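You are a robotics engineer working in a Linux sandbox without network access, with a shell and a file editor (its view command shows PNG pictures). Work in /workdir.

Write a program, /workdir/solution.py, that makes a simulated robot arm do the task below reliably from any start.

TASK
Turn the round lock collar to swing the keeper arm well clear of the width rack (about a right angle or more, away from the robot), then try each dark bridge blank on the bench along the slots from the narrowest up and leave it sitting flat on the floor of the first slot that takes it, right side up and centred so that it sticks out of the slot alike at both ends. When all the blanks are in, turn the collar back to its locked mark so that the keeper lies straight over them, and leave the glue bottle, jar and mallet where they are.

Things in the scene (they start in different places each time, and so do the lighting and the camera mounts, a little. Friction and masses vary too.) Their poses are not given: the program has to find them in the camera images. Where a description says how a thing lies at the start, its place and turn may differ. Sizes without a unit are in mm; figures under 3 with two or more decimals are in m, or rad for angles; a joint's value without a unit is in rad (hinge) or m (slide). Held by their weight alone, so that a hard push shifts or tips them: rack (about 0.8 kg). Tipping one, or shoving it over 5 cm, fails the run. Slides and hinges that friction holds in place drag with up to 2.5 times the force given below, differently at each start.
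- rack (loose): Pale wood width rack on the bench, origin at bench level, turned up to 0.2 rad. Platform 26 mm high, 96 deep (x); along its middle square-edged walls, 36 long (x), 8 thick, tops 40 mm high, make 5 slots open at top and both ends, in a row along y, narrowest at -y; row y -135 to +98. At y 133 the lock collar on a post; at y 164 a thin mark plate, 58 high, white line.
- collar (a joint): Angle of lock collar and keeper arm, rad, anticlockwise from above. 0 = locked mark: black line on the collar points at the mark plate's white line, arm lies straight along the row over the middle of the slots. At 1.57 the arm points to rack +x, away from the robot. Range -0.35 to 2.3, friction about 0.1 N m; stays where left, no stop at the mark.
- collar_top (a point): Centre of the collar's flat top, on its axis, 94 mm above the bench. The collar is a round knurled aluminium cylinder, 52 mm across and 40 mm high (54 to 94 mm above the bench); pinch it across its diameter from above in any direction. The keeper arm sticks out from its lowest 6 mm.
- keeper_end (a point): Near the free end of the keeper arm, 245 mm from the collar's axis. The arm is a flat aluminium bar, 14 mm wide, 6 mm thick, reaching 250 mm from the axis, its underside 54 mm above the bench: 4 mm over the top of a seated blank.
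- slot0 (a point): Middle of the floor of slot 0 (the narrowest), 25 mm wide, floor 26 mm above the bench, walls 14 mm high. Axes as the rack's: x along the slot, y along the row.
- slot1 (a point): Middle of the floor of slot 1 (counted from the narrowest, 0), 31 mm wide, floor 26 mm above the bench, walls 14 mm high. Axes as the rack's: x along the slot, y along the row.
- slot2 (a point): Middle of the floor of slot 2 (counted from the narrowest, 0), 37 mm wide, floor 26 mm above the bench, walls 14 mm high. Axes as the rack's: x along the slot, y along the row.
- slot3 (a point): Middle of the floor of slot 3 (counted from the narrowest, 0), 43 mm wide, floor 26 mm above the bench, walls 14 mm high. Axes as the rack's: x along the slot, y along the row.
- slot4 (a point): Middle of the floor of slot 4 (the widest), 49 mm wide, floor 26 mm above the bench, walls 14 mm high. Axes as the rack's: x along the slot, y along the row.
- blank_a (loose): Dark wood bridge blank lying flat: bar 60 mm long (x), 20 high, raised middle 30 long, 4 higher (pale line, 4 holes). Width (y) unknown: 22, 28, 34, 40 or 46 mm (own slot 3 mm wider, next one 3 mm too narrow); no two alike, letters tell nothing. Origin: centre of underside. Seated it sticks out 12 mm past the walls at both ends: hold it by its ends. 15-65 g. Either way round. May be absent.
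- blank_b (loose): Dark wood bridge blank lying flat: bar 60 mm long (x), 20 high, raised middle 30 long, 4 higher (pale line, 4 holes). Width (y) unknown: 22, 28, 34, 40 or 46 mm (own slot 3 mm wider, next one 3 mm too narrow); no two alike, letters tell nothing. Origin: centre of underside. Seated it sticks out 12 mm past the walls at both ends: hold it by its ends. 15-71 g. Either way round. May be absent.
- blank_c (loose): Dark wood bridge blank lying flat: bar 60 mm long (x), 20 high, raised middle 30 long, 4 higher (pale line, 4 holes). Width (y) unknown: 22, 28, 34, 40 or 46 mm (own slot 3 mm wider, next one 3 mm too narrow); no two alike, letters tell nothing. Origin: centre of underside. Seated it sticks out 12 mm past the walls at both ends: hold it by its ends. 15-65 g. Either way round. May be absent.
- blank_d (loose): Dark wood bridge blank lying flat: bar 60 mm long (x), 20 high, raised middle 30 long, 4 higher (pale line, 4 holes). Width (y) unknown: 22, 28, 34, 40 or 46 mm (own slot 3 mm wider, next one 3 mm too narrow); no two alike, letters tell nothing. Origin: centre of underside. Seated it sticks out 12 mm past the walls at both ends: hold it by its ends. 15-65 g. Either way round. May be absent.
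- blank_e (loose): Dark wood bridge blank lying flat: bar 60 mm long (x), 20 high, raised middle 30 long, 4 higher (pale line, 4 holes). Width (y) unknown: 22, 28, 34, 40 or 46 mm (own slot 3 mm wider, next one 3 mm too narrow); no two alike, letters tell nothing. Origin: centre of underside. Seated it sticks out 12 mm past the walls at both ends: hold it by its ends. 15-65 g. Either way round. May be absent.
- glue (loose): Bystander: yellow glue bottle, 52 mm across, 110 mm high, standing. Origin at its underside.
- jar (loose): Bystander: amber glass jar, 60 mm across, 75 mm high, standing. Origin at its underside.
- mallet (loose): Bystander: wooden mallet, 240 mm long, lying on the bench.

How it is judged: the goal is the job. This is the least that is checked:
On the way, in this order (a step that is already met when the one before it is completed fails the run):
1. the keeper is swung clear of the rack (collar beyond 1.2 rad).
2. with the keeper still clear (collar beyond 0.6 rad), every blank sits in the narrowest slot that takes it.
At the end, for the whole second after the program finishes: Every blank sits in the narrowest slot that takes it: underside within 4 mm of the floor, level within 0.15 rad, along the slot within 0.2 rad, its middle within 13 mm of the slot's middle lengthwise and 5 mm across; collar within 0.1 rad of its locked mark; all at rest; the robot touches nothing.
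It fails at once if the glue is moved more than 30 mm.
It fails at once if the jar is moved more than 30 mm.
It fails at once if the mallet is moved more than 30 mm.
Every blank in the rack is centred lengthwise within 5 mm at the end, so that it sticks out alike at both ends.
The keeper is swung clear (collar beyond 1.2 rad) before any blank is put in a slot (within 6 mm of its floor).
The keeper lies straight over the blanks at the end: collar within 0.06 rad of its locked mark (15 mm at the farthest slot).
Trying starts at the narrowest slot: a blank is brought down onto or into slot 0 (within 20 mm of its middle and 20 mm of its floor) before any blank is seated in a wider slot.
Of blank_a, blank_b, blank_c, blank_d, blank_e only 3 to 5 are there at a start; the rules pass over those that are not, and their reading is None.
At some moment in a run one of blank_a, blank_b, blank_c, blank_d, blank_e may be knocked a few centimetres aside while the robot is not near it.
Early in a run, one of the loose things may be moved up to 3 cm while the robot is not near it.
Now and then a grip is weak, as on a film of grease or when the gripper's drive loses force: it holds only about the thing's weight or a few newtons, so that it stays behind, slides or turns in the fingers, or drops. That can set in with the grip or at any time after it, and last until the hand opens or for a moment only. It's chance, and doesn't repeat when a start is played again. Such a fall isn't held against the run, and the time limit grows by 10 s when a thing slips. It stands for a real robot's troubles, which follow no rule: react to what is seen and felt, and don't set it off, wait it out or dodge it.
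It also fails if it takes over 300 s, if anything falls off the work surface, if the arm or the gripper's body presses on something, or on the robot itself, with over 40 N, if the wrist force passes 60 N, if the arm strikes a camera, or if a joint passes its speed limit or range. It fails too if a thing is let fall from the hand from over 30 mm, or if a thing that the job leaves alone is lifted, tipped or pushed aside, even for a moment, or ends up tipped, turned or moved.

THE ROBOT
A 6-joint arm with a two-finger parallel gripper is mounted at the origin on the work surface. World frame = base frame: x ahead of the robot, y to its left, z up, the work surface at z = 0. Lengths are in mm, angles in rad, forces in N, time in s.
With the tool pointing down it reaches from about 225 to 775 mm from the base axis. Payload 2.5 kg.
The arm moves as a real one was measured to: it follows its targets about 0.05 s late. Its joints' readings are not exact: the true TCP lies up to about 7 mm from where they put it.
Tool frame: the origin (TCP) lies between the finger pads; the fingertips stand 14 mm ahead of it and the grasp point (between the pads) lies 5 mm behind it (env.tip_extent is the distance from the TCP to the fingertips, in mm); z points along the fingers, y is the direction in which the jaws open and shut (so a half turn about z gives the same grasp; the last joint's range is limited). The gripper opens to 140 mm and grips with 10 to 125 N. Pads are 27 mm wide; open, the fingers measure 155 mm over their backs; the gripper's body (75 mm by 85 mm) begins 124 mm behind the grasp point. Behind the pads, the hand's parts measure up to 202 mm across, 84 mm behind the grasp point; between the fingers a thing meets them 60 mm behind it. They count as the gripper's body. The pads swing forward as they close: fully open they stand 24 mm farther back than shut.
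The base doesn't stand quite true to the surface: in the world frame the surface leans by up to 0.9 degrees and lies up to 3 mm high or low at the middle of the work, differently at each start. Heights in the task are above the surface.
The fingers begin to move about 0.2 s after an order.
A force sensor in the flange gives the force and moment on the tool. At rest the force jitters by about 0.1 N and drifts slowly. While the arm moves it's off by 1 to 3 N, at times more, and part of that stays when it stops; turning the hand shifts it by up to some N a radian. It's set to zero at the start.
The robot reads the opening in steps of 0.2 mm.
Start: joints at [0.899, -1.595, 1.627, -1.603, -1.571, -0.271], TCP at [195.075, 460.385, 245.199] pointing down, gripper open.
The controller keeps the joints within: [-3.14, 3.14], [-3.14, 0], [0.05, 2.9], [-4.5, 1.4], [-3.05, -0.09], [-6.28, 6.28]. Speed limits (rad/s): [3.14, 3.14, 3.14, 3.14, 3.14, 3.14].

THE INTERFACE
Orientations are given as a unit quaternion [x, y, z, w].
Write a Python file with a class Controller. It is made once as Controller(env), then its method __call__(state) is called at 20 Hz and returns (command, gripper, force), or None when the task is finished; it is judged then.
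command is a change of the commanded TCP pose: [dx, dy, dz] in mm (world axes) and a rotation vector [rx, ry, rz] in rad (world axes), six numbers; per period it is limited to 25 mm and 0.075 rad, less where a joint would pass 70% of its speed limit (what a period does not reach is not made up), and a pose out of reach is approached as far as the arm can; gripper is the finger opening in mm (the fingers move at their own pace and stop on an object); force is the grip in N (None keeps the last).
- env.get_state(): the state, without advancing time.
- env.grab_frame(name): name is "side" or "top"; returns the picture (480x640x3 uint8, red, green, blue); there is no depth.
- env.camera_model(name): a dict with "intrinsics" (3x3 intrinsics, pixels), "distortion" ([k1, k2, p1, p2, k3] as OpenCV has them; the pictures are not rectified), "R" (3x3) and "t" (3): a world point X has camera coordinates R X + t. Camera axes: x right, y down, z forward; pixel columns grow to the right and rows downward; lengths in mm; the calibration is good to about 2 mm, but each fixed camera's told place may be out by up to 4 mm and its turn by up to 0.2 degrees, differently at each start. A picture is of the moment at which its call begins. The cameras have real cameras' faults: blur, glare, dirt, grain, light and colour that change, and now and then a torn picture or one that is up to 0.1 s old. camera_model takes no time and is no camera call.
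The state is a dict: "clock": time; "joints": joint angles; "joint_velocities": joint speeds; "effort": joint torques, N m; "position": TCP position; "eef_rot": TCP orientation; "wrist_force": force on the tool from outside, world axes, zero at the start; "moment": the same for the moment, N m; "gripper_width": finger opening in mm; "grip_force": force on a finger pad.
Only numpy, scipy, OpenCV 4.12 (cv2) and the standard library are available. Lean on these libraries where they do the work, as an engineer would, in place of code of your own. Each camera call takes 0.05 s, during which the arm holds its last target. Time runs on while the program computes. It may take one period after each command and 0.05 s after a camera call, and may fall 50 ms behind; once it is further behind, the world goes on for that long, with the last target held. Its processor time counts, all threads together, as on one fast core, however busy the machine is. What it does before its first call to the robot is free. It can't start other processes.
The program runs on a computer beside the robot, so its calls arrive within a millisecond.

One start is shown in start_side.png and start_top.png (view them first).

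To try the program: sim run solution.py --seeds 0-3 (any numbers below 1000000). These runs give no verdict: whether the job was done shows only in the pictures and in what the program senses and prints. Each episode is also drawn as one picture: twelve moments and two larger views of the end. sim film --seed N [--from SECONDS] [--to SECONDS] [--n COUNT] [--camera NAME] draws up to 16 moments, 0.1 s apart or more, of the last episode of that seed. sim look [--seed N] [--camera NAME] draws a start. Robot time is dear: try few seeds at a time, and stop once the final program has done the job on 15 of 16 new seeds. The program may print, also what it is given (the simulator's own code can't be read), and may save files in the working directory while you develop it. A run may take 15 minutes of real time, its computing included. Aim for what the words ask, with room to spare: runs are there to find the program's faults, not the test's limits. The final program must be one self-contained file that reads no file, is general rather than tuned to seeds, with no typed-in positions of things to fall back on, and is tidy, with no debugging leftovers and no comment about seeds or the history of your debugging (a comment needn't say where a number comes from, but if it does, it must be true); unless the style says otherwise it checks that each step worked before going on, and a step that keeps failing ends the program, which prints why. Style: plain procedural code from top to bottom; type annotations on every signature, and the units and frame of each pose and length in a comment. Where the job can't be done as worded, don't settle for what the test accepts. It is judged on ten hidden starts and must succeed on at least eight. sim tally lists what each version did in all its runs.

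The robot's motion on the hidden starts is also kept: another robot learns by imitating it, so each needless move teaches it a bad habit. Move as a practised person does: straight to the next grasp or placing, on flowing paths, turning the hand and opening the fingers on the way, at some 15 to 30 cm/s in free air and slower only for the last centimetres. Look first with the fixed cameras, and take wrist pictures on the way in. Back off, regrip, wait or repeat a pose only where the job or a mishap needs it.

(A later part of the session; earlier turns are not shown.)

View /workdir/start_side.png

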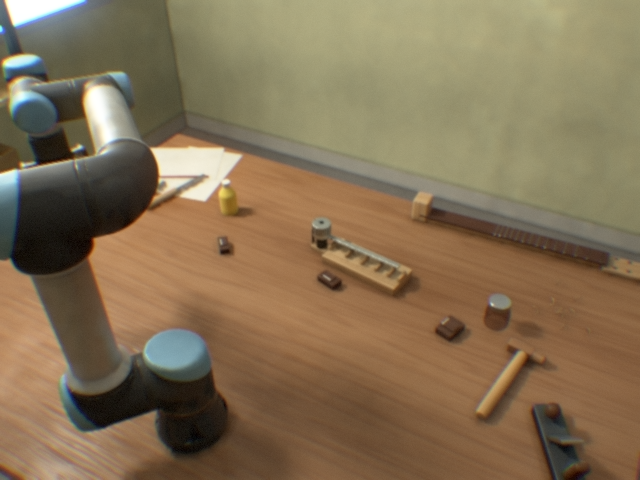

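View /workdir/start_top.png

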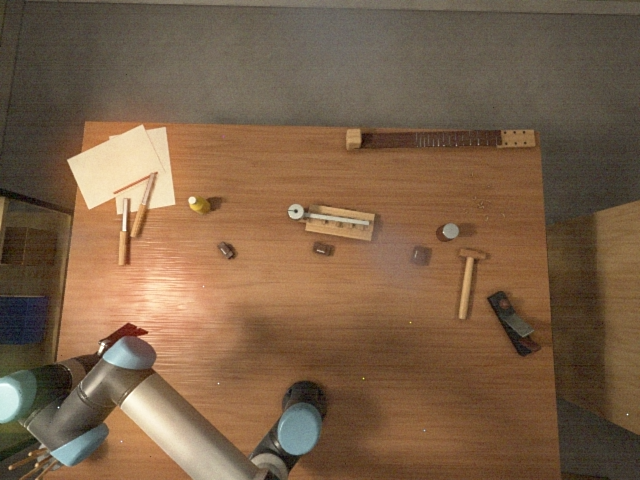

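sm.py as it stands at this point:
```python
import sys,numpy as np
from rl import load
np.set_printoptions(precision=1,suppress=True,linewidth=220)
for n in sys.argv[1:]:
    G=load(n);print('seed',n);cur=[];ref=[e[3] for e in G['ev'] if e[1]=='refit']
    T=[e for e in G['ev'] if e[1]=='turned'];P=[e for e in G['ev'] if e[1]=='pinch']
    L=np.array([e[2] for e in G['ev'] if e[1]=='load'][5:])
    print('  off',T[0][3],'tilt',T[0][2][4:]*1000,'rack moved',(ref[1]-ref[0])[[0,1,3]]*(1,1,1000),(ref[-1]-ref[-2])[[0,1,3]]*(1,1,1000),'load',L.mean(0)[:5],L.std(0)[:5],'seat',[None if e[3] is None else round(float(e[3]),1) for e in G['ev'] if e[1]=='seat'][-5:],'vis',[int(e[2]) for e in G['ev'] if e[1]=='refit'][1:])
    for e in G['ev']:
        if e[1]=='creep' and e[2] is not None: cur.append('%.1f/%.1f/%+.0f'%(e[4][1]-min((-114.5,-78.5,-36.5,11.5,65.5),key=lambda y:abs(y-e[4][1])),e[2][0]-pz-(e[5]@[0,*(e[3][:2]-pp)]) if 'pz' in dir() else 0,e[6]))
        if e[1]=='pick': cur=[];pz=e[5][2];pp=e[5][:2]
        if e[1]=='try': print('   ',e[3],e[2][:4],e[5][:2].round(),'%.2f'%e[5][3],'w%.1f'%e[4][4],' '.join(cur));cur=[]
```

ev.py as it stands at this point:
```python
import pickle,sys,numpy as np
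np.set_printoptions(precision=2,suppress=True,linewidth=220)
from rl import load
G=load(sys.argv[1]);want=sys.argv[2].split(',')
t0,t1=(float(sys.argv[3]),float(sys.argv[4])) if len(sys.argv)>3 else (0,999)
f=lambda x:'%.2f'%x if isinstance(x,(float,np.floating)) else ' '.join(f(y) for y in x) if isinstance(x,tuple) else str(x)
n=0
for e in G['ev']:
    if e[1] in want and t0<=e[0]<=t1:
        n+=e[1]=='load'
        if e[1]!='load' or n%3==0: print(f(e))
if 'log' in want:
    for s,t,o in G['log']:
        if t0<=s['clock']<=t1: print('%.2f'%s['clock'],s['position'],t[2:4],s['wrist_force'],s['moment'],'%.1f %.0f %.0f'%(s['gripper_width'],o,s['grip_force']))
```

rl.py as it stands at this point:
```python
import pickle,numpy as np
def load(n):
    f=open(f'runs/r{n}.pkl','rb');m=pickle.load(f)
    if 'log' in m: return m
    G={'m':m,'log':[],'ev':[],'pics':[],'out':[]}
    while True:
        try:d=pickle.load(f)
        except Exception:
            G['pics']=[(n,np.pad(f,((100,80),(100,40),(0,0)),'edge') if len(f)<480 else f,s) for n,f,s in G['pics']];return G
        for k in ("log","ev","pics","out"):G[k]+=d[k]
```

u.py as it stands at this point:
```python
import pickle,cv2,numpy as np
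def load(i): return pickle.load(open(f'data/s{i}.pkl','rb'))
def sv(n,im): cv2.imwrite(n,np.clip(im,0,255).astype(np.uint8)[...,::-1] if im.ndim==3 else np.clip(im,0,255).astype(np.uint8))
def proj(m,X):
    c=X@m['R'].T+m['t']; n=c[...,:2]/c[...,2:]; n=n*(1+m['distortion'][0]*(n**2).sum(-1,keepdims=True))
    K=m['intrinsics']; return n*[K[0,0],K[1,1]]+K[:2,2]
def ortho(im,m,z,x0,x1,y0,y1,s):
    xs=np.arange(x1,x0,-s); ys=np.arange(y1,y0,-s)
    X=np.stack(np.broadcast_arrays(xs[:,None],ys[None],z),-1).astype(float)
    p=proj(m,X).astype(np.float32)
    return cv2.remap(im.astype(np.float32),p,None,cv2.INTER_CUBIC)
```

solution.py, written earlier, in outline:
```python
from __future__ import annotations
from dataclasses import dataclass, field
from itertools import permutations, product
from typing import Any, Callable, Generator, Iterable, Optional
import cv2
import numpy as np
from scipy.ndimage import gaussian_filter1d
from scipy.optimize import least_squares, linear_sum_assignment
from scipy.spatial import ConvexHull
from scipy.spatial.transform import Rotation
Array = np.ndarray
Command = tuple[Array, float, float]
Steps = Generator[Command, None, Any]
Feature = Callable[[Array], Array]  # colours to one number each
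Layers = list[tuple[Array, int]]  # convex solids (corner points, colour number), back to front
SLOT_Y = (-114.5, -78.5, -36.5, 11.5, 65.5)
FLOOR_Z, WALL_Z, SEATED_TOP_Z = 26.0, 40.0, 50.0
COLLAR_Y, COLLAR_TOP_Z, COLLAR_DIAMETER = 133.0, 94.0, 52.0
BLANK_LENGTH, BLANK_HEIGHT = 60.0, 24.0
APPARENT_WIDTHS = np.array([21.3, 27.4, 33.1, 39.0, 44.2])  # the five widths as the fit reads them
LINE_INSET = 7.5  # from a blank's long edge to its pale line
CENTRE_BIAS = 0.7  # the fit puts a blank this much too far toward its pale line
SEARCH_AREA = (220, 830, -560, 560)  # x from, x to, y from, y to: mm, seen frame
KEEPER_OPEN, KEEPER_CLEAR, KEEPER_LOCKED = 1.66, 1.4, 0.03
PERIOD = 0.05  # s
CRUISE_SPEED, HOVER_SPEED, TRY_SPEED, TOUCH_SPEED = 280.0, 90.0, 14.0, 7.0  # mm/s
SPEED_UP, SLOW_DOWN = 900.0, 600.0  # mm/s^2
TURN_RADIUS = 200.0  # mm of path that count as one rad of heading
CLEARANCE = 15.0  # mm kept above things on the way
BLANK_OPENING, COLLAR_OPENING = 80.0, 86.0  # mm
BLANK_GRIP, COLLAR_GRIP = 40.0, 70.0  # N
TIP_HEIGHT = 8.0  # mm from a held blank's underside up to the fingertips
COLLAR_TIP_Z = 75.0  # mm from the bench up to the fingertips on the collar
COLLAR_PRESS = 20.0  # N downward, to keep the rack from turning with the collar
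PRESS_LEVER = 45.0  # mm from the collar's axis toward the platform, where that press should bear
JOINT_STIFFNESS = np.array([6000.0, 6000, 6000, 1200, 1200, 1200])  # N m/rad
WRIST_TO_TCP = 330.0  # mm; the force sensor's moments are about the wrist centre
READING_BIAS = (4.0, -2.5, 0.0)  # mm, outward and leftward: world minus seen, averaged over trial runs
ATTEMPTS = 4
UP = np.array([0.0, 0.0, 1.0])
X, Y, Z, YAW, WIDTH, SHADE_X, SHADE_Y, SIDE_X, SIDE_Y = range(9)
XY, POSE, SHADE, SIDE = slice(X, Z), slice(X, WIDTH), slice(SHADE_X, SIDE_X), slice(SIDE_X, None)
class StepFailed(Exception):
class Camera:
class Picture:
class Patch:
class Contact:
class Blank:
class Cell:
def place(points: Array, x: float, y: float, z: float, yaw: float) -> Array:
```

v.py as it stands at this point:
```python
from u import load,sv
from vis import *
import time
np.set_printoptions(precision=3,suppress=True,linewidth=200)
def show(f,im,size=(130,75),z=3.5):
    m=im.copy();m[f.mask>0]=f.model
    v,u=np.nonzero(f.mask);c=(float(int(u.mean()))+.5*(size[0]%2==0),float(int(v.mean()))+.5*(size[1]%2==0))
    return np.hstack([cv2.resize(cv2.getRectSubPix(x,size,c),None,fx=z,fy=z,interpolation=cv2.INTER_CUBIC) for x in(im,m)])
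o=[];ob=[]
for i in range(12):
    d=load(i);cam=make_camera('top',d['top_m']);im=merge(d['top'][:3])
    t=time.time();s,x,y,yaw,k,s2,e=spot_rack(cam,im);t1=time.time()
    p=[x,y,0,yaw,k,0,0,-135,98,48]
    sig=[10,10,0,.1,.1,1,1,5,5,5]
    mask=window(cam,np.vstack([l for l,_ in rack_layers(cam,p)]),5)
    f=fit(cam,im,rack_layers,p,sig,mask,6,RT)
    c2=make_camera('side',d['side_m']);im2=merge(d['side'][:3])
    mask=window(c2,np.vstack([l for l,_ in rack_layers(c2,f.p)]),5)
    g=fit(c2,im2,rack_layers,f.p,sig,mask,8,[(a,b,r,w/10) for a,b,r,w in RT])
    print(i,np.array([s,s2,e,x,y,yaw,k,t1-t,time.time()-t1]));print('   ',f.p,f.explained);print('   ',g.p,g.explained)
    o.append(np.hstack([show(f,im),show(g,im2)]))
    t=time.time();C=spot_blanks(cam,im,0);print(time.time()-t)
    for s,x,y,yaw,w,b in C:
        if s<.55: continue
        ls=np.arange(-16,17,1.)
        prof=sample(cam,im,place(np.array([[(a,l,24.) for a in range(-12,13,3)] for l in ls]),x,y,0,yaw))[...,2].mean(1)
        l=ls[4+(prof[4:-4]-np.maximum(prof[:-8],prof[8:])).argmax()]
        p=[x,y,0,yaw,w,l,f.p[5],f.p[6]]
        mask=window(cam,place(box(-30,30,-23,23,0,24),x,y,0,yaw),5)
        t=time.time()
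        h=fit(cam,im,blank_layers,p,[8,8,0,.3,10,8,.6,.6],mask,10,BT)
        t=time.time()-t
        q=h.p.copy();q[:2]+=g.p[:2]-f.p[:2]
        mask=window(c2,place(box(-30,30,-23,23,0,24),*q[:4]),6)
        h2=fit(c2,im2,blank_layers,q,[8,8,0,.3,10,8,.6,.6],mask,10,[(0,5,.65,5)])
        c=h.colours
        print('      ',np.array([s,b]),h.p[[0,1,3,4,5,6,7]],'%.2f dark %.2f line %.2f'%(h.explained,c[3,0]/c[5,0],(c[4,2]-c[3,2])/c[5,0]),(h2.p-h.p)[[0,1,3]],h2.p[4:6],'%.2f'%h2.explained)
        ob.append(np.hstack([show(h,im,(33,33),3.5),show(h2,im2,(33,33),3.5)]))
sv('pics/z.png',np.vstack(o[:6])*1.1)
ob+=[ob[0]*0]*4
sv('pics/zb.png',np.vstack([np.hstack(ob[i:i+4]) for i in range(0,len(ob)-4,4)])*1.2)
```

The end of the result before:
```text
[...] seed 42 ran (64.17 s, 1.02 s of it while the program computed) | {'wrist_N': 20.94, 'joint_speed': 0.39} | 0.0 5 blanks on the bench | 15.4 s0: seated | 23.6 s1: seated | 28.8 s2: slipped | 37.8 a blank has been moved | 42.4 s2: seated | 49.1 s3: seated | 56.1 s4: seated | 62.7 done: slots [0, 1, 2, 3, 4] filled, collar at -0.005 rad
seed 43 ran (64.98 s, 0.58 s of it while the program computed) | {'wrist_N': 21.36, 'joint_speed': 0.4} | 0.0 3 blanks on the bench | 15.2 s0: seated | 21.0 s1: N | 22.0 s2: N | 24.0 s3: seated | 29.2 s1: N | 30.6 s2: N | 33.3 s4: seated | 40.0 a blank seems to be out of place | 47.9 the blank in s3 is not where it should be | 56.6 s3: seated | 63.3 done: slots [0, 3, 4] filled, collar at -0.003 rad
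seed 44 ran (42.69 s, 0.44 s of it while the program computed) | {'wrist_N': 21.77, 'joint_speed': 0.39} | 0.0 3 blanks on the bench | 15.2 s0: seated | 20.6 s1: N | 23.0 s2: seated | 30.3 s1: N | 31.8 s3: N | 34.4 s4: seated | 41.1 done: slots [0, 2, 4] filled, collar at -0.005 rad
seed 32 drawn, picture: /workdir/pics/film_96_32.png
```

```bash
cd /workdir && export OMP_NUM_THREADS=1 OPENBLAS_NUM_THREADS=1; python3 sm.py 32 36 37 38 39 40 41 42 43 44; for a in "39 18.3 18.8" "39 34.1 34.6" "39 49.9 50.4" "40 23.7 24.2" "40 45.7 46.2" "32 51.8 52.3" "42 28.4 28.9"; do set -- $a; echo $1; python3 ev.py $1 log $2 $3 | cut -c1-130; done; python3 ev.py 38 log 3.4 6 | cut -c1-130 | awk 'NR%2'
```

View /workdir/pics/film_96_39.png

```text
seed 32
  off [0. 0.] tilt [ 12.3 -13.8] rack moved [1.2 0.4 5.4] [-0.   0.3  1. ] load [-0.4 -0.2 18.7 -0.4 -0.3] [1.7 0.7 2.8 0.4 0.5] seat [-0.4, 0.9, -0.1, -0.6, 0.6] vis [1, 1, 1, 1, 1, 1, 1, 1, 1]
    0 seat [525. 200.] -0.37 w20.0 0.0/28.1/-10
    1 seat [444. -83.] 1.07 w28.0 0.0/27.5/+8
    2 too  [ 382. -377.] 0.70 w45.8 0.0/40.5/+17
    3 too  [ 382. -377.] 0.70 w45.8 0.1/40.7/+22
    4 seat [ 382. -377.] 0.70 w45.8 0.1/26.7/+14
    1 slip [ 569. -109.] -0.07 w27.4 0.1/14.7/-4
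    1 seat [442. -83.] 1.08 w27.7 0.1/26.9/+6
seed 36
  off [0. 0.] tilt [22.   3.8] rack moved [-0.3 -0.5  2.7] [0.1 0.1 1.3] load [-0.2 -0.2 18.8 -0.6 -0. ] [1.8 0.8 2.9 0.6 0.7] seat [0.4, 0.1, -0.2, -0.8, -0.2] vis [1, 1, 1, 1]
    0 too  [500. -31.] -0.39 w15.7 0.0/39.6/-17 2.2/39.4/-15 4.4/39.7/-6 6.6/39.5/-12 8.8/39.4/+1 11.0/39.7/+3
    1 seat [500. -31.] -0.39 w15.7 0.0/39.4/-19 2.2/39.2/-16 4.4/39.5/-27 6.6/25.4/-7
    0 too  [ 462. -273.] 0.05 w31.9 0.0/38.5/+4
    2 seat [ 462. -273.] 0.05 w31.9 0.0/24.2/+6
    0 too  [ 542. -114.] 0.13 w37.1 0.0/46.0/+15
    3 seat [ 542. -114.] 0.13 w37.1 0.0/26.0/+9
seed 37
  off [0. 0.] tilt [25.7 12.1] rack moved [-0.  -0.1  1.4] [-0.5  0.2  5.4] load [-0.5  0.3 19.1 -0.6 -0.1] [1.3 1.  2.4 0.5 0.6] seat [0.5, 0.6, 0.1, 0.6, -0.2] vis [1, 1, 1, 1]
    0 too  [ 375. -407.] -0.07 w32.1 0.0/40.3/+19
    1 too  [ 375. -407.] -0.07 w32.1 0.0/40.0/+13
    2 seat [ 375. -407.] -0.07 w32.1 0.0/26.0/+1
    0 too  [ 460. -252.] -0.72 w38.4 0.0/40.9/-2
    1 too  [ 460. -252.] -0.72 w38.4 0.0/40.7/-5
    3 seat [ 460. -252.] -0.72 w38.4 0.0/26.7/-8
    0 too  [464.  76.] 1.40 w44.1 0.0/42.1/-4
    1 too  [464.  76.] 1.40 w44.1 0.0/41.8/-3
    4 seat [464.  76.] 1.40 w44.1 0.0/27.4/-2
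seed 38
  off [0. 0.] tilt [0. 0.] rack moved [24.4 -8.2 -7.2] [-0.3  0.3  1. ] load [-0.3  0.1 18.8 -0.7 -0.3] [1.5 0.7 2.7 0.4 0.6] seat [0.0, -0.8, 0.1, -1.1, -1.3] vis [1, 1, 1, 1, 1]
    0 too  [473.  84.] -0.44 w26.2 0.0/46.1/-17
    1 seat [473.  84.] -0.44 w26.2 0.0/31.9/-9
    0 too  [381. 216.] -0.56 w38.3 0.0/42.0/-16
    2 too  [381. 216.] -0.56 w38.3 0.0/41.6/-18
    3 seat [381. 216.] -0.56 w38.3 0.0/27.6/-12
    0 too  [430. -22.] 0.94 w44.9 0.0/46.9/+27
    2 too  [430. -22.] 0.94 w44.9 0.0/41.2/+3
    4 seat [430. -22.] 0.94 w44.9 0.0/27.4/+7
seed 39
  off [0. 0.] tilt [  3.8 -28.5] rack moved [18.7 -0.9 -1.8] [-0.1  0.   0.7] load [-0.3  0.  18.3 -0.4 -0.4] [2.1 0.6 3.2 0.6 0.8] seat [-1.1, -1.2, -0.2] vis [1, 1, 1, 1, 1, 1, 1, 1, 1, 1]
    0 too  [ 569. -373.] 0.68 w27.9 0.0/43.8/-17
    1 slip [ 569. -373.] 0.68 w27.9 0.0/40.7/-88
    1 slip [ 568. -374.] 0.69 w27.7 0.0/41.7/+52
    1 slip [ 568. -374.] 0.69 w27.8 0.0/43.1/-30
    1 seat [ 568. -374.] 0.69 w27.8 0.0/30.6/+8
    0 too  [532. -20.] 1.34 w33.5 0.0/42.1/+14
    2 seat [532. -20.] 1.34 w33.5 0.0/41.0/-18 2.2/28.2/+12
seed 40
  off [0. 0.] tilt [31.  1.] rack moved [-0.2 -0.1  3.1] [-0.3  0.1 -1.6] load [-0.3 -0.6 18.6 -0.5 -0.1] [2.  1.5 3.1 0.7 0.7] seat [0.2, 0.3, -1.3, -0.4, 1.7] vis [1, 1, 1, 1, 1, 1, 1, 1]
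    0 too  [476. 210.] -1.72 w25.5 -0.0/40.6/-2
    1 seat [476. 210.] -1.72 w25.5 -0.0/26.3/-5
    0 too  [ 434. -221.] 0.09 w33.6 -0.0/36.5/-3
    2 slip [ 434. -221.] 0.09 w33.6 -0.0/35.3/-18
    2 seat [ 435. -221.] 0.11 w33.3 -0.0/21.9/+9
    0 slip [ 509. -363.] -0.43 w39.2 -0.0/37.6/+12
    0 too  [ 488. -321.] -0.42 w39.9 -0.0/38.3/+4
    3 seat [ 488. -321.] -0.42 w39.9 0.0/37.3/-19 2.2/23.7/+5
seed 41
  off [0. 0.] tilt [23.2  5.4] rack moved [ 0.1 -0.1  2.1] [-0.3 -0.1  1. ] load [-0.4 -0.3 18.7 -0.5 -0.4] [1.9 0.9 2.9 0.5 0.7] seat [0.4, -0.6, -0.5, -0.1, 0.4] vis [1, 1, 1, 1, 1]
    0 seat [413. 182.] -0.05 w16.0 0.0/41.1/-15 2.2/40.9/-13 4.4/27.1/-12
    1 seat [ 448. -208.] 1.26 w26.1 0.0/26.8/+3
    2 too  [332. 378.] -0.30 w36.0 0.0/39.4/+18 -2.2/39.8/-9 2.2/39.4/+20 -4.4/39.8/-18 -0.2/39.4/+17 -2.4/39.8/-8
    3 seat [332. 378.] -0.30 w36.0 0.0/39.3/+27 -2.2/25.7/-6
    2 too  [487.   8.] 1.52 w45.2 0.0/40.6/-4
    4 seat [487.   8.] 1.52 w45.2 0.0/26.8/-3
seed 42
  off [0. 0.] tilt [ 11.7 -12.5] rack moved [ 0.  -0.2  1.5] [-0.1  0.1  1.2] load [-0.3  0.2 18.7 -0.5 -0.2] [1.8 0.8 2.8 0.4 0.7] seat [-0.3, -0.9, -0.3, -0.6, -0.1] vis [1, 1, 1, 1, 1, 1, 1, 1]
    0 seat [354. 388.] -0.48 w20.4 0.0/27.3/-6
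    1 seat [ 310. -368.] -1.12 w25.5 0.0/40.0/+7 -2.2/25.9/+0
    2 slip [480. -79.] 0.59 w33.7 0.0/31.2/+13
    2 seat [479. -79.] 0.59 w33.6 0.0/26.7/+11
    3 seat [435. 200.] 1.55 w38.9 0.0/26.7/-37
    4 seat [530.  12.] -1.48 w44.7 0.0/40.7/+24 -2.2/26.9/-2
seed 43
  off [0. 0.] tilt [  4.6 -10.1] rack moved [ 0.1 -0.1 -2. ] [ -3.2  -0.4 -22.1] load [-0.3 -0.1 18.5 -0.6 -0.3] [1.8 0.8 3.2 0.5 0.6] seat [inf, 0.2, -0.1, -0.7, -0.3] vis [1, 1, 1, 1, 1, 0, 0, 1]
    0 seat [435. 324.] -0.18 w19.2 0.0/29.1/+4
    1 too  [ 476. -222.] -1.27 w38.6 0.0/41.8/-16
    2 too  [ 476. -222.] -1.27 w38.6 0.0/41.5/-23
    3 seat [ 476. -222.] -1.27 w38.6 0.0/27.4/-16
    1 too  [529. 112.] -1.09 w45.3 0.0/42.5/-23
    2 too  [529. 112.] -1.09 w45.3 0.0/42.0/-15
    4 seat [529. 112.] -1.09 w45.3 0.0/27.5/-16
    3 seat [694.  56.] 0.14 w39.0 0.0/0.3/-3
seed 44
  off [0. 0.] tilt [20.7  5.4] rack moved [-0.  -0.1  0.6] [-0.2  0.2  2.3] load [-0.5  0.2 18.9 -0.5 -0.4] [1.8 0.6 2.7 0.5 0.7] seat [-0.2, -1.2, -0.3, -1.0, -0.4] vis [1, 1, 1, 1]
    0 seat [527. 138.] 0.06 w21.6 0.0/43.2/+14 -2.2/29.5/-2
    1 too  [440.  61.] -0.96 w33.8 0.0/41.6/+2
    2 seat [440.  61.] -0.96 w33.8 0.0/40.8/+18 -2.2/27.9/-6
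    1 too  [484. 375.] 1.57 w44.6 0.0/40.3/-1
    3 too  [484. 375.] 1.57 w44.6 0.0/40.0/-8
    4 seat [484. 375.] 1.57 w44.6 0.0/26.3/-1
39
18.33 [701.39 -39.49  67.55] [66.38 -0.08] [-0.77  0.49 -0.5 ] [ 0.04 -0.01  0.01] 57.7 44 41
18.38 [701.45 -39.5   66.84] [65.68 -0.08] [-0.56  0.07  0.04] [-0.01  0.    0.01] 57.7 44 41
18.43 [701.51 -39.52  66.24] [64.98 -0.08] [-0.42  1.25  0.5 ] [ 0.28 -0.03 -0.01] 57.7 44 41
18.48 [701.54 -39.5   65.59] [64.28 -0.08] [-0.62  1.24  0.5 ] [ 0.36 -0.04 -0.01] 57.7 44 41
18.53 [701.55 -39.48  64.91] [63.58 -0.08] [-0.5   1.41  0.56] [ 0.4  -0.04 -0.02] 57.7 44 41
18.58 [701.55 -39.46  64.22] [62.88 -0.08] [-0.37  1.56  0.87] [ 0.42 -0.05 -0.02] 57.7 44 41
18.63 [701.57 -39.46  63.53] [62.18 -0.08] [-0.21  1.71  1.31] [ 0.45 -0.05 -0.02] 57.7 44 41
18.68 [701.57 -39.45  62.84] [61.48 -0.08] [-0.36  1.86  1.14] [ 0.46 -0.05 -0.02] 57.7 44 41
18.73 [701.57 -39.44  62.15] [63.23 -0.08] [-0.36  1.86  1.45] [ 0.46 -0.05 -0.02] 57.7 44 41
18.78 [701.4  -39.52  61.87] [67.09 -0.08] [ 0.33  1.93 -1.6 ] [ 0.5  -0.28 -0.02] 57.7 44 41
39
34.12 [701.43 -39.9   67.79] [66.68 -0.08] [-0.02  0.36 -0.1 ] [-0.02 -0.02  0.  ] 57.9 44 41
34.17 [701.49 -39.93  67.21] [65.98 -0.08] [-0.35  0.2  -0.07] [-0.02 -0.   -0.  ] 57.9 44 41
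34.23 [701.52 -39.92  66.55] [65.28 -0.08] [-0.39  0.84  0.01] [ 0.12 -0.01  0.  ] 57.9 44 41
34.27 [701.52 -39.86  65.87] [64.58 -0.08] [-0.34  1.03  0.07] [ 0.17 -0.02 -0.01] 57.9 44 41
34.33 [701.53 -39.84  65.19] [63.88 -0.08] [-0.28  0.88  0.38] [ 0.19 -0.03 -0.  ] 57.9 44 41
34.38 [701.53 -39.82  64.49] [63.18 -0.08] [-0.22  0.98  0.5 ] [ 0.21 -0.02 -0.01] 57.9 44 41
34.42 [701.54 -39.82  63.79] [62.48 -0.08] [-0.42  1.07  0.56] [ 0.22 -0.03 -0.01] 57.9 44 41
34.48 [701.54 -39.83  63.1 ] [64.21 -0.08] [-0.39  0.93  0.64] [ 0.23 -0.03 -0.01] 57.9 44 41
34.52 [701.35 -39.92  62.82] [67.99 -0.07] [-0.03  0.83 -1.2 ] [ 0.29 -0.15 -0.  ] 57.9 44 41
34.58 [701.03 -40.08  64.38] [72.55 -0.07] [-0.23  3.12 -3.08] [ 0.95 -0.14 -0.04] 57.9 44 41
39
49.91 [701.37 -39.87  71.83] [68.78 -0.08] [-0.25 -0.07 -0.07] [-0.02 -0.    0.01] 57.7 44 41
49.96 [701.38 -39.91  69.69] [68.08 -0.08] [-0.64 -0.17 -0.61] [-0.01 -0.    0.02] 57.7 44 41
50.01 [701.37 -39.92  68.47] [67.38 -0.08] [-0.4   0.39 -0.82] [-0.03 -0.01  0.  ] 57.7 44 41
50.06 [701.43 -39.95  67.8 ] [66.68 -0.08] [-0.39  0.32 -0.42] [-0.02 -0.02  0.01] 57.7 44 41
50.11 [701.49 -39.95  67.19] [65.98 -0.08] [-0.4   0.37 -0.21] [-0.03 -0.02  0.02] 57.7 44 41
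50.16 [701.49 -39.96  66.54] [65.28 -0.08] [-0.54  0.61  0.01] [ 0.05 -0.02  0.  ] 57.7 44 41
50.21 [701.51 -39.94  65.87] [64.58 -0.08] [-0.37  0.71  0.21] [ 0.09 -0.01  0.  ] 57.7 44 41
50.26 [701.52 -39.91  65.17] [63.88 -0.08] [-0.4   0.95  0.28] [ 0.1  -0.02  0.  ] 57.7 44 41
50.31 [701.52 -39.91  64.48] [65.64 -0.08] [-0.48  0.66  0.32] [ 0.12 -0.02 -0.01] 57.7 44 41
50.36 [701.32 -40.03  64.2 ] [69.45 -0.07] [-0.44  1.08 -1.25] [ 0.22 -0.11  0.  ] 57.7 44 41
40
23.71 [642.79  78.8   61.39] [60.12 -0.17] [-0.12 -0.17  0.03] [-0.03 -0.01 -0.  ] 58.1 44 40
23.76 [642.8   78.81  60.7 ] [59.42 -0.17] [-0.01 -0.19  0.22] [-0.02 -0.02 -0.  ] 58.1 44 40
23.81 [642.79  78.81  59.99] [58.72 -0.17] [-0.06 -0.3   0.07] [-0.02 -0.03 -0.01] 58.1 44 40
23.86 [642.8   78.81  59.3 ] [58.02 -0.17] [-0.18 -0.24  0.05] [-0.01 -0.02 -0.01] 58.1 44 40
23.91 [642.79  78.8   58.59] [57.32 -0.17] [-0.09 -0.37 -0.15] [-0.01 -0.03 -0.02] 58.1 44 40
23.96 [642.8   78.81  57.9 ] [56.62 -0.17] [-0.34 -0.19  1.34] [ 0.02  0.06 -0.01] 58.1 44 40
24.01 [642.9   78.84  57.45] [56.62 -0.17] [-3.01  0.43  8.55] [ 0.12  1.02 -0.07] 58.1 44 41
24.06 [642.97  78.86  57.24] [57.72 -0.17] [-3.99  0.72 10.63] [ 0.08  1.34 -0.08] 58.1 44 41
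24.11 [642.87  79.05  57.08] [60.97 -0.17] [ 0.86  1.8  -1.57] [ 0.67 -0.4  -0.01] 58.1 44 40
24.16 [642.6   79.07  58.11] [66.39 -0.17] [ 0.58  1.27 -2.4 ] [ 0.43 -0.1  -0.  ] 58.1 44 40
40
45.73 [628.8    1.51  61.38] [60.12 -0.17] [-0.11 -0.27 -0.35] [-0.01 -0.02  0.  ] 59.2 44 18
45.78 [628.8    1.51  60.67] [59.42 -0.17] [-0.17 -0.19 -0.29] [-0.02 -0.01 -0.01] 59.2 44 18
45.83 [628.81   1.51  59.99] [58.72 -0.17] [ 0.15  0.02 -0.31] [-0.02 -0.03 -0.  ] 59.2 44 18
45.88 [628.82   1.48  59.33] [58.72 -0.17] [-1.06 -0.3   2.23] [ 0.05  0.39 -0.01] 59.2 44 18
45.93 [628.81   1.52  58.84] [58.02 -0.17] [-0.55 -0.09  1.96] [0.02 0.22 0.01] 59.2 44 18
45.98 [628.83   1.51  58.62] [58.02 -0.17] [-1.12  0.21  2.52] [0.05 0.44 0.  ] 59.2 44 18
46.03 [628.84   1.51  58.21] [57.32 -0.17] [-0.25 -0.26  1.84] [0.02 0.22 0.  ] 59.2 44 18
46.08 [628.85   1.5   57.97] [57.32 -0.17] [-1.38 -0.1   2.47] [ 0.06  0.43 -0.01] 59.2 44 18
46.13 [628.84   1.51  57.53] [58.41 -0.17] [-0.88 -0.32  1.96] [ 0.03  0.19 -0.  ] 59.2 44 18
46.18 [628.76   1.53  57.58] [61.63 -0.17] [-0.01 -0.49 -0.88] [-0.01 -0.01  0.01] 59.2 44 18
32
51.82 [ 589.66 -109.13   68.16] [67.1  -0.07] [ 0.89 -0.04  0.09] [-0.02 -0.03 -0.02] 59.4 44 11
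51.87 [ 589.72 -109.15   67.57] [66.4  -0.07] [ 0.62 -0.1  -0.02] [-0.02 -0.03 -0.01] 59.4 44 11
51.92 [ 589.74 -109.16   66.92] [65.7  -0.07] [ 0.69 -0.34  0.14] [-0.02 -0.02 -0.01] 59.4 44 11
51.97 [ 589.74 -109.17   66.25] [65.   -0.07] [ 0.36 -0.2   0.1 ] [-0.02 -0.02 -0.02] 59.4 44 11
52.02 [ 589.75 -109.16   65.56] [64.3  -0.07] [0.46 0.28 0.08] [-0.02 -0.02 -0.01] 59.4 44 11
52.07 [ 589.76 -109.18   64.89] [63.6  -0.07] [ 0.37 -0.22  1.13] [-0.08 -0.   -0.01] 59.4 44 11
52.12 [ 589.78 -109.23   64.22] [62.9  -0.07] [ 0.4  -0.13  0.99] [-0.1   0.04 -0.01] 59.4 44 11
52.17 [ 589.78 -109.23   63.54] [64.69 -0.07] [ 0.36 -0.28  0.89] [-0.1   0.03 -0.01] 59.4 44 11
52.22 [ 589.63 -109.16   63.31] [68.6  -0.07] [ 0.65  0.05 -0.85] [-0.02 -0.02 -0.01] 59.4 44 11
52.27 [ 589.44 -109.07   65.  ] [74.65 -0.07] [ 0.25 -0.35 -1.58] [-0.02 -0.   -0.01] 59.4 44 11
42
28.43 [684.2   18.32  61.29] [60.02  0.08] [ 0.04  0.32 -0.35] [ 0.   -0.02  0.01] 57.2 44 47
28.48 [684.2   18.31  60.59] [59.32  0.08] [ 0.15  0.35 -0.48] [-0.   -0.03  0.02] 57.2 44 47
28.53 [684.2   18.3   59.88] [58.62  0.08] [ 0.14  0.3  -0.35] [-0.01 -0.02  0.02] 57.2 44 47
28.58 [684.2   18.31  59.18] [57.92  0.08] [-0.3   0.52 -0.71] [-0.   -0.01  0.02] 57.2 44 47
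28.63 [684.19  18.31  58.48] [57.22  0.08] [-0.34  0.55 -0.47] [ 0.   -0.02  0.03] 57.2 44 47
28.68 [684.2   18.32  57.79] [56.52  0.08] [-0.65  0.2   0.35] [-0.02 -0.01  0.02] 57.2 44 47
28.73 [684.29  18.22  57.38] [56.52  0.08] [-4.78 -0.1  10.29] [-0.03  1.43  0.08] 57.2 44 48
28.78 [684.32  18.19  57.28] [57.59  0.08] [-6.58  0.   12.8 ] [0.04 2.   0.11] 57.2 44 48
28.83 [684.25  18.22  57.5 ] [60.78  0.08] [-4.22  0.47  5.58] [0.08 1.12 0.07] 57.2 44 48
28.88 [684.1   18.32  58.37] [66.1   0.08] [-0.57  0.64 -1.86] [-0.02 -0.    0.03] 57.2 44 47
3.44 [617.84  18.54 128.34] [124.94  -1.61] [-0.79 -0.39  0.42] [-0.07 -0.04 -0.04] 86.0 86 0
3.54 [630.85   4.87 124.64] [122.33  -1.63] [-0.33  0.43 -0.06] [-0.07 -0.03 -0.04] 86.0 86 0
3.64 [640.07  -4.79 122.07] [115.88  -1.64] [-0.06  0.39 -0.07] [-0.07 -0.07 -0.04] 86.0 86 0
3.79 [643.61  -8.09 115.37] [102.26  -1.64] [0.02 0.8  1.72] [ 0.01  0.   -0.03] 86.0 86 0
3.89 [643.06  -7.81 101.82] [92.76 -1.64] [-1.05  0.16 -0.54] [-0.    0.05 -0.02] 86.0 86 0
3.99 [642.9   -7.74  92.3 ] [88.2  -1.64] [ 0.35  0.41 -0.61] [ 0.01  0.03 -0.03] 86.0 86 0
4.09 [642.93  -7.75  87.93] [87.42 -1.64] [-1.    0.48 -0.34] [-0.01  0.03 -0.01] 86.0 84 0
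4.24 [643.06  -7.77  87.33] [87.42 -1.64] [-0.94  0.8   0.42] [ 0.01  0.02 -0.03] 86.0 80 0
4.34 [643.08  -7.77  87.4 ] [87.42 -1.64] [-1.19  0.83  0.4 ] [ 0.01  0.03 -0.03] 86.0 76 0
4.44 [643.08  -7.78  87.42] [87.42 -1.64] [-0.99  0.73  0.26] [ 0.01  0.04 -0.03] 82.0 72 0
4.54 [643.09  -7.78  87.43] [87.42 -1.64] [-0.97  0.91  0.33] [ 0.01  0.02 -0.02] 78.0 68 0
4.64 [643.08  -7.77  87.41] [87.42 -1.64] [-1.24  0.85  0.1 ] [ 0.01  0.04 -0.03] 74.0 64 0
4.74 [643.09  -7.77  87.42] [87.42 -1.64] [-1.26  0.76  0.17] [ 0.01  0.02 -0.03] 70.1 60 0
4.84 [643.12  -8.04  87.5 ] [87.42 -1.64] [-1.56 -1.72  1.46] [-0.77  0.16 -0.06] 66.1 58 1
4.94 [642.86 -11.63  87.56] [87.42 -1.64] [-0.75  1.26  0.4 ] [ 0.08  0.01 -0.03] 62.1 40 0
5.04 [642.57 -14.99  87.41] [87.42 -1.64] [-1.12  0.41 -0.01] [-0.05  0.01 -0.02] 58.1 40 0
5.14 [642.58 -14.87  87.43] [87.42 -1.64] [-0.98  0.71  0.11] [ 0.    0.02 -0.02] 57.9 40 0
5.24 [642.88 -15.61  88.15] [87.42 -1.64] [-4.41 -3.16  9.06] [-1.44  0.92 -0.35] 42.4 80 57
5.34 [642.9  -15.59  88.21] [87.42 -1.64] [-3.19 -3.04  7.76] [-1.47  0.68 -0.33] 42.4 80 57
5.44 [642.89 -15.61  88.21] [87.42 -1.64] [-3.25 -2.89  7.67] [-1.46  0.68 -0.33] 42.4 80 57
5.54 [642.57 -14.87  87.48] [87.42 -1.64] [-1.01  1.08  0.03] [ 0.01  0.01 -0.03] 64.8 80 0
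5.69 [642.58 -14.79  87.42] [88.47 -1.64] [-0.77  1.06 -0.12] [ 0.02  0.01 -0.04] 80.0 80 0
5.79 [642.38 -14.75  88.85] [96.81 -1.64] [-0.44  1.29 -1.33] [-0.    0.01 -0.04] 80.0 80 0
5.89 [642.16 -14.67  97.36] [110.95  -1.64] [-0.47  1.06 -1.55] [-0.01 -0.02 -0.02] 80.0 80 0
5.99 [641.06 -14.05 111.24] [119.6   -1.64] [0.14 1.03 0.39] [-0.06 -0.1  -0.02] 80.0 80 0
```

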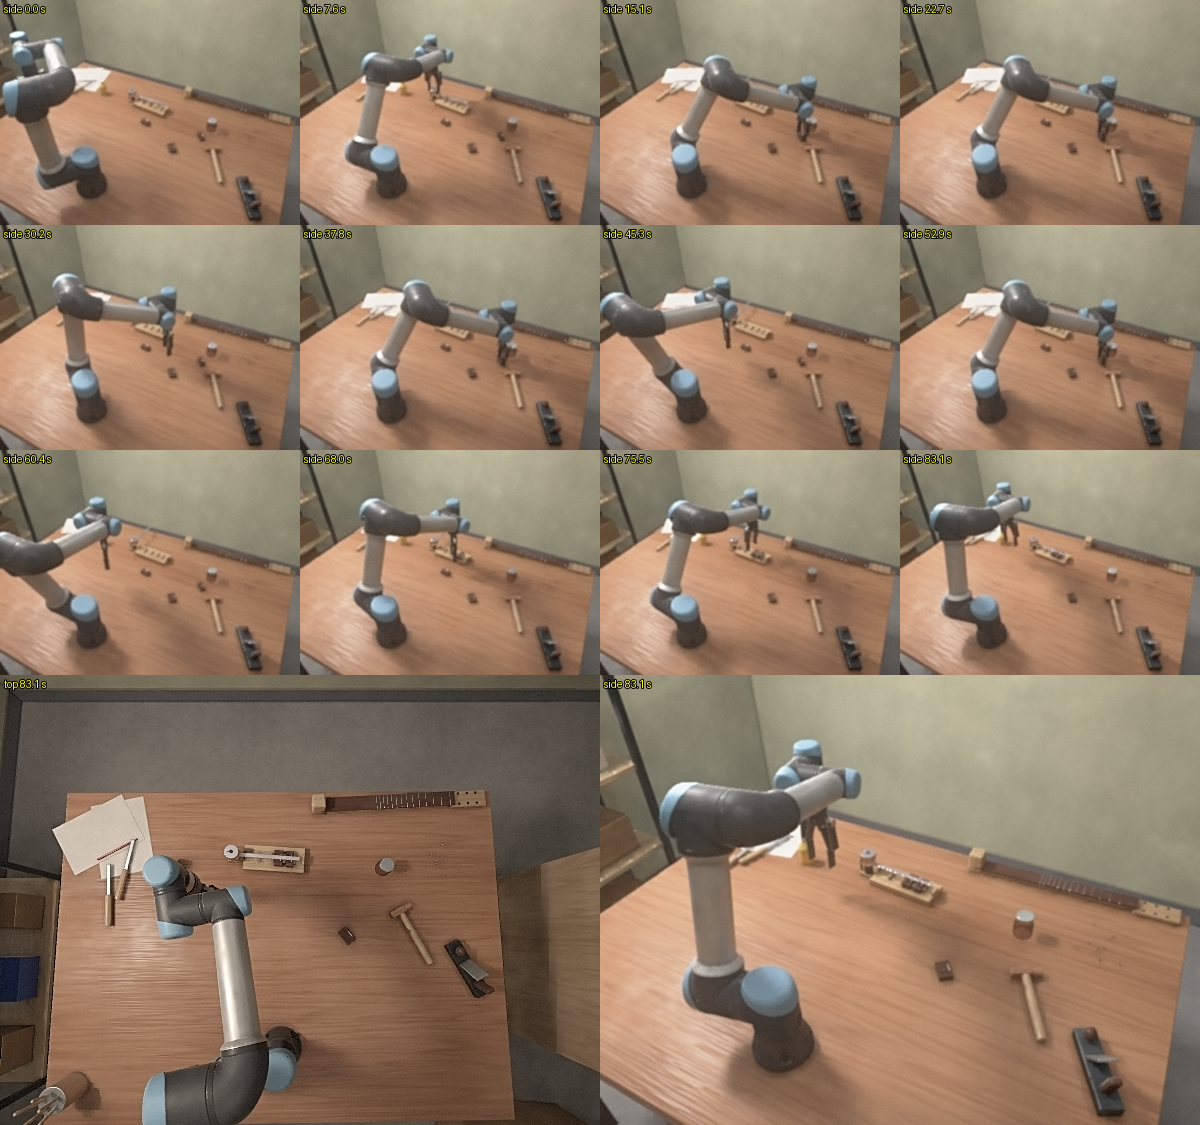

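```bash
cd /workdir && export OMP_NUM_THREADS=1 OPENBLAS_NUM_THREADS=1; cat > o13.py <<'E'
import sys,numpy as np,solution as S
from solution import *
from rl import load
from u import sv
np.set_printoptions(precision=2,suppress=True,linewidth=220)
o=[]
for n,p in (('39',None),('36',(497,-28)),('41',(411,180)),('25',(479,270)),('16',(499,-384)),('15',(575,-297))):
    G=load(n);c=Cell(None);c.cameras={k:make_camera(k,G['m'][k]) for k in('top','side')}
    def PP(k):
        T=[p for p in G['pics'] if p[0]==k][:3]
        return Picture(c.cameras[k],np.median([f[1]*(100/f[1].mean()) for f in T],0).astype(np.float32),unhidden(c.cameras[k],T[0][2]))
    top,side=PP('top'),PP('side');find_rack(c,top);find_bystanders(c,top);L=bench_lines(c,top);find_shade_and_shift(c,top,side,L[:3]);B=find_bench_blanks(c,top,side,L)
    print(n,np.array(L).round(1).tolist(),c.shade,c.side_shift);[print('    ',b.look) for b in B]
    if p is None: p=(440,-230)
    else:
        b=min(B,key=lambda b:np.linalg.norm(b.look[:2]-p));line=min(L,key=lambda l:np.linalg.norm(l[:2]-p))
        P=[cut_patch(top,[drum(*line[:2],50,0,24)],1,rack_solids(c,top.camera)),cut_patch(side,[drum(*(line[:2]+b.look[SIDE]),50,0,24)],1,rack_solids(c,side.camera))]
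        print('  now',[round(misfit(q,b.look),3) for q in P])
        for fl in(0,1):
            for l in looks_from_line(line,0,APPARENT_WIDTHS[:3],b.look[SHADE],[fl]):
                l[SIDE]=b.look[SIDE];l=fit(P,l,{X:5,Y:5,YAW:.2,SHADE_X:.4,SHADE_Y:.4,SIDE_X:8,SIDE_Y:8},8);print('  ',fl,l,[round(misfit(q,l),3) for q in P])
    o.append(np.vstack([cv2.resize(cv2.getRectSubPix(q.image*1.25,(41,41),tuple(project(q.camera,np.array([*p,10.])).round())),None,fx=7,fy=7,interpolation=cv2.INTER_CUBIC) for q in(top,side)]))
sv('pics/z.png',np.hstack(o))
E
python3 o13.py; python3 ev.py 43 refit,onrack,creep,pick,turned 40 70 | cut -c1-170
```

View /workdir/pics/z.png

```text
39 [[571.4, -374.0, 0.6], [538.0, -19.8, 1.4], [627.5, 498.0, 1.6], [412.9, -263.1, 0.6]] [-0.  -1.1] [-12.  -4.]
     [ 567.87 -368.37    0.      3.82   27.9     0.09   -0.98   -7.13   -2.29]
     [529.11 -17.07   0.     4.48  33.39  -0.13  -0.86  -3.54  -1.71]
36 [[458.8, -280.0, 0.0], [539.3, -124.2, 0.2], [494.9, -31.3, 2.7]] [-0.  -1.1] [4. 4.]
     [ 458.43 -270.85    0.      3.19   31.92   -0.26   -1.19    4.54    4.02]
     [ 537.19 -112.99    0.      3.27   37.12   -0.18   -1.11    3.04    4.4 ]
     [494.54 -30.32   0.     2.75  15.75  -0.49  -1.57   4.87   5.18]
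  now [0.099, 0.091]
   0 [495.28 -27.83   0.     2.76  21.3   -0.47  -1.54   5.19   5.3 ] [0.123, 0.101]
   0 [496.37 -24.91   0.     2.74  27.4   -0.46  -1.55   5.27   6.07] [0.158, 0.111]
   0 [497.21 -22.16   0.     2.72  33.1   -0.44  -1.6    5.43   7.8 ] [0.185, 0.113]
   1 [493.44 -33.73   0.     5.9   21.3   -0.37  -1.24   4.04   3.69] [0.096, 0.054]
   1 [492.25 -36.44   0.     5.89  27.4   -0.27  -1.02   4.2    4.9 ] [0.091, 0.028]
   1 [491.36 -39.1    0.     5.9   33.1   -0.2   -0.82   4.82   6.83] [0.106, 0.056]
41 [[436.5, -198.8, 1.2], [495.0, 13.3, 1.6], [321.1, 368.9, 2.9], [377.7, 185.2, 3.1]] [-0.  -1.1] [ -4. -12.]
     [ 441.59 -200.65    0.      1.26   26.11    0.09   -1.02    6.78   -5.89]
     [479.99  13.82   0.     4.67  45.23  -0.1   -0.8    4.33  -5.86]
     [323.74 378.83   0.     2.84  35.89  -0.1   -0.64  -2.4  -10.77]
     [377.45 185.44   0.     3.14  15.86  -0.07  -1.01   1.26 -11.64]
  now [0.109, 0.07]
   0 [377.64 185.41   0.     3.17  21.3   -0.12  -0.88   1.65 -10.81] [0.148, 0.073]
   0 [377.73 188.35   0.     3.17  27.4   -0.14  -0.89   2.24 -10.06] [0.182, 0.109]
   0 [377.74 190.81   0.     3.16  33.1   -0.14  -0.88   1.96  -8.77] [0.203, 0.152]
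   1 [377.52 182.34   0.     6.31  21.3   -0.08  -0.79   1.22  -7.89] [0.094, 0.04]
   1 [377.4  179.43   0.     6.33  27.4   -0.06  -0.56   1.21  -6.65] [0.131, 0.077]
   1 [377.7  176.59   0.     6.31  33.1   -0.15  -0.29  -0.86  -9.32] [0.147, 0.126]
25 [[435.7, -57.6, 1.8], [414.6, -244.0, 0.5], [485.0, 250.7, 0.3]] [-0.78 -0.78] [-4. -4.]
     [444.41 -55.56   0.     1.82  32.27  -0.82  -0.98   6.63   2.09]
     [ 406.61 -231.87    0.      3.6    43.92   -0.75   -1.01    7.6     2.88]
     [486.28 248.51   0.     0.24  20.1   -0.81  -0.78   6.04   2.79]
  now [0.104, 0.076]
   0 [486.3  248.     0.     0.25  21.3   -0.83  -0.76   6.07   3.24] [0.104, 0.08]
   0 [487.12 245.16   0.     0.28  27.4   -0.89  -0.49   5.35   3.46] [0.162, 0.133]
   0 [487.38 242.2    0.     0.24  33.1   -0.88  -0.2    4.84   1.81] [0.19, 0.167]
   1 [487.04 252.39   0.     3.39  21.3   -0.84  -0.84   5.46  -0.69] [0.203, 0.072]
   1 [485.52 256.73   0.     3.41  27.4   -0.71  -0.91   5.78  -2.68] [0.263, 0.138]
   1 [483.35 259.33   0.     3.36  33.1   -0.59  -0.93   6.17  -1.72] [0.323, 0.221]
16 [[498.9, -383.9, 2.4], [557.3, -30.4, 1.0], [518.3, 280.8, 0.8], [501.5, 98.4, 2.8], [499.8, -163.6, 2.8]] [-0.78 -0.78] [4. 4.]
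     [ 495.86 -387.24    0.      5.51   22.97   -0.8    -0.96   11.35    5.19]
     [562.68 -33.32   0.     1.05  26.82  -0.69  -0.67   7.27   5.23]
     [507.73 289.94   0.     3.97  43.59  -0.88  -0.51   2.88   6.03]
     [498.85  89.71   0.     5.9   33.19  -0.74  -0.69   5.56   4.41]
     [ 495.28 -175.18    0.      5.95   39.08   -0.73   -0.85    7.97    4.3 ]
  now [0.137, 0.035]
   0 [ 500.38 -382.32    0.      2.38   21.3    -0.88   -1.07    8.32    1.38] [0.212, 0.077]
   0 [ 502.67 -380.08    0.      2.35   27.4    -0.9    -1.11    8.99    2.44] [0.258, 0.1]
   0 [ 504.93 -378.      0.      2.32   33.1    -0.9    -1.16    9.29    3.41] [0.311, 0.115]
   1 [ 496.42 -386.65    0.      5.51   21.3    -0.79   -0.99   10.55    4.55] [0.139, 0.037]
   1 [ 494.4  -388.79    0.      5.51   27.4    -0.7    -0.86   12.7     6.85] [0.145, 0.053]
   1 [ 492.35 -390.88    0.      5.51   33.1    -0.51   -0.63   10.71    5.72] [0.148, 0.109]
15 [[422.9, 383.3, 0.7], [453.4, -160.2, 1.8], [575.1, -297.6, 2.4]] [-0.78 -0.78] [-12. -12.]
     [418.68 387.26   0.     3.88  26.75  -0.84  -0.38  -2.11  -3.33]
     [ 461.77 -158.54    0.      1.8    32.43   -0.61   -0.71   -8.92   -5.46]
     [ 573.09 -299.5     0.      5.44   21.04   -0.68   -0.79  -10.24   -4.55]
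  now [0.12, 0.039]
   0 [ 577.6  -295.44    0.      2.32   21.3    -0.79   -0.93  -11.05   -5.41] [0.151, 0.069]
   0 [ 579.8  -293.38    0.      2.31   27.4    -0.79   -0.95  -11.21   -5.14] [0.193, 0.081]
   0 [ 581.76 -291.3     0.      2.31   33.1    -0.77   -0.98  -11.4    -4.68] [0.238, 0.09]
   1 [ 573.02 -299.59    0.      5.45   21.3    -0.68   -0.78  -10.2    -4.46] [0.121, 0.039]
   1 [ 570.7  -301.56    0.      5.45   27.4    -0.51   -0.63   -9.75   -3.96] [0.136, 0.062]
   1 [ 568.42 -303.36    0.      5.45   33.1    -0.3    -0.46  -10.34   -4.55] [0.141, 0.106]
40.02 refit True [673.01  46.6    0.     0.14]
45.27 turned [659.66 175.7   89.32   0.14   0.01  -0.01] [ 1.63 -0.97] [673.01  46.6    0.     0.14]
47.92 refit True [673.08  46.56   0.     0.14]
47.92 onrack True [688.    60.22  26.     0.14  39.    -0.    -1.1    0.     0.  ] [16.64 11.5 ]
54.17 creep None [693.82  56.31  49.6    0.14   0.     0.  ] [16.65 10.82] [ 2.15  0.   -0.  ] None
54.22 refit False [673.08  46.56   0.     0.14]
54.22 refit False [676.19  47.03   0.     0.16]
54.47 pick True [688.    60.22  26.     0.14  39.    -0.    -1.1    0.     0.  ] [0. 0. 0. 1. 0.] [693.82  56.31  49.6    0.14   0.     0.  ]
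56.62 creep 49.82 [-6.34  0.69 14.71  0.1   2.53 -0.05] True [677.33  54.75  48.93   0.14   0.     0.  ] [ 0.11 11.52] [ 2.15  0.   -0.  ] -3.27
62.02 turned [659.19 176.11  89.28  -1.52   0.02  -0.01] [ 1.53 -1.07] [673.08  46.56   0.     0.14]
63.32 refit True [672.96  46.64   0.     0.14]
```

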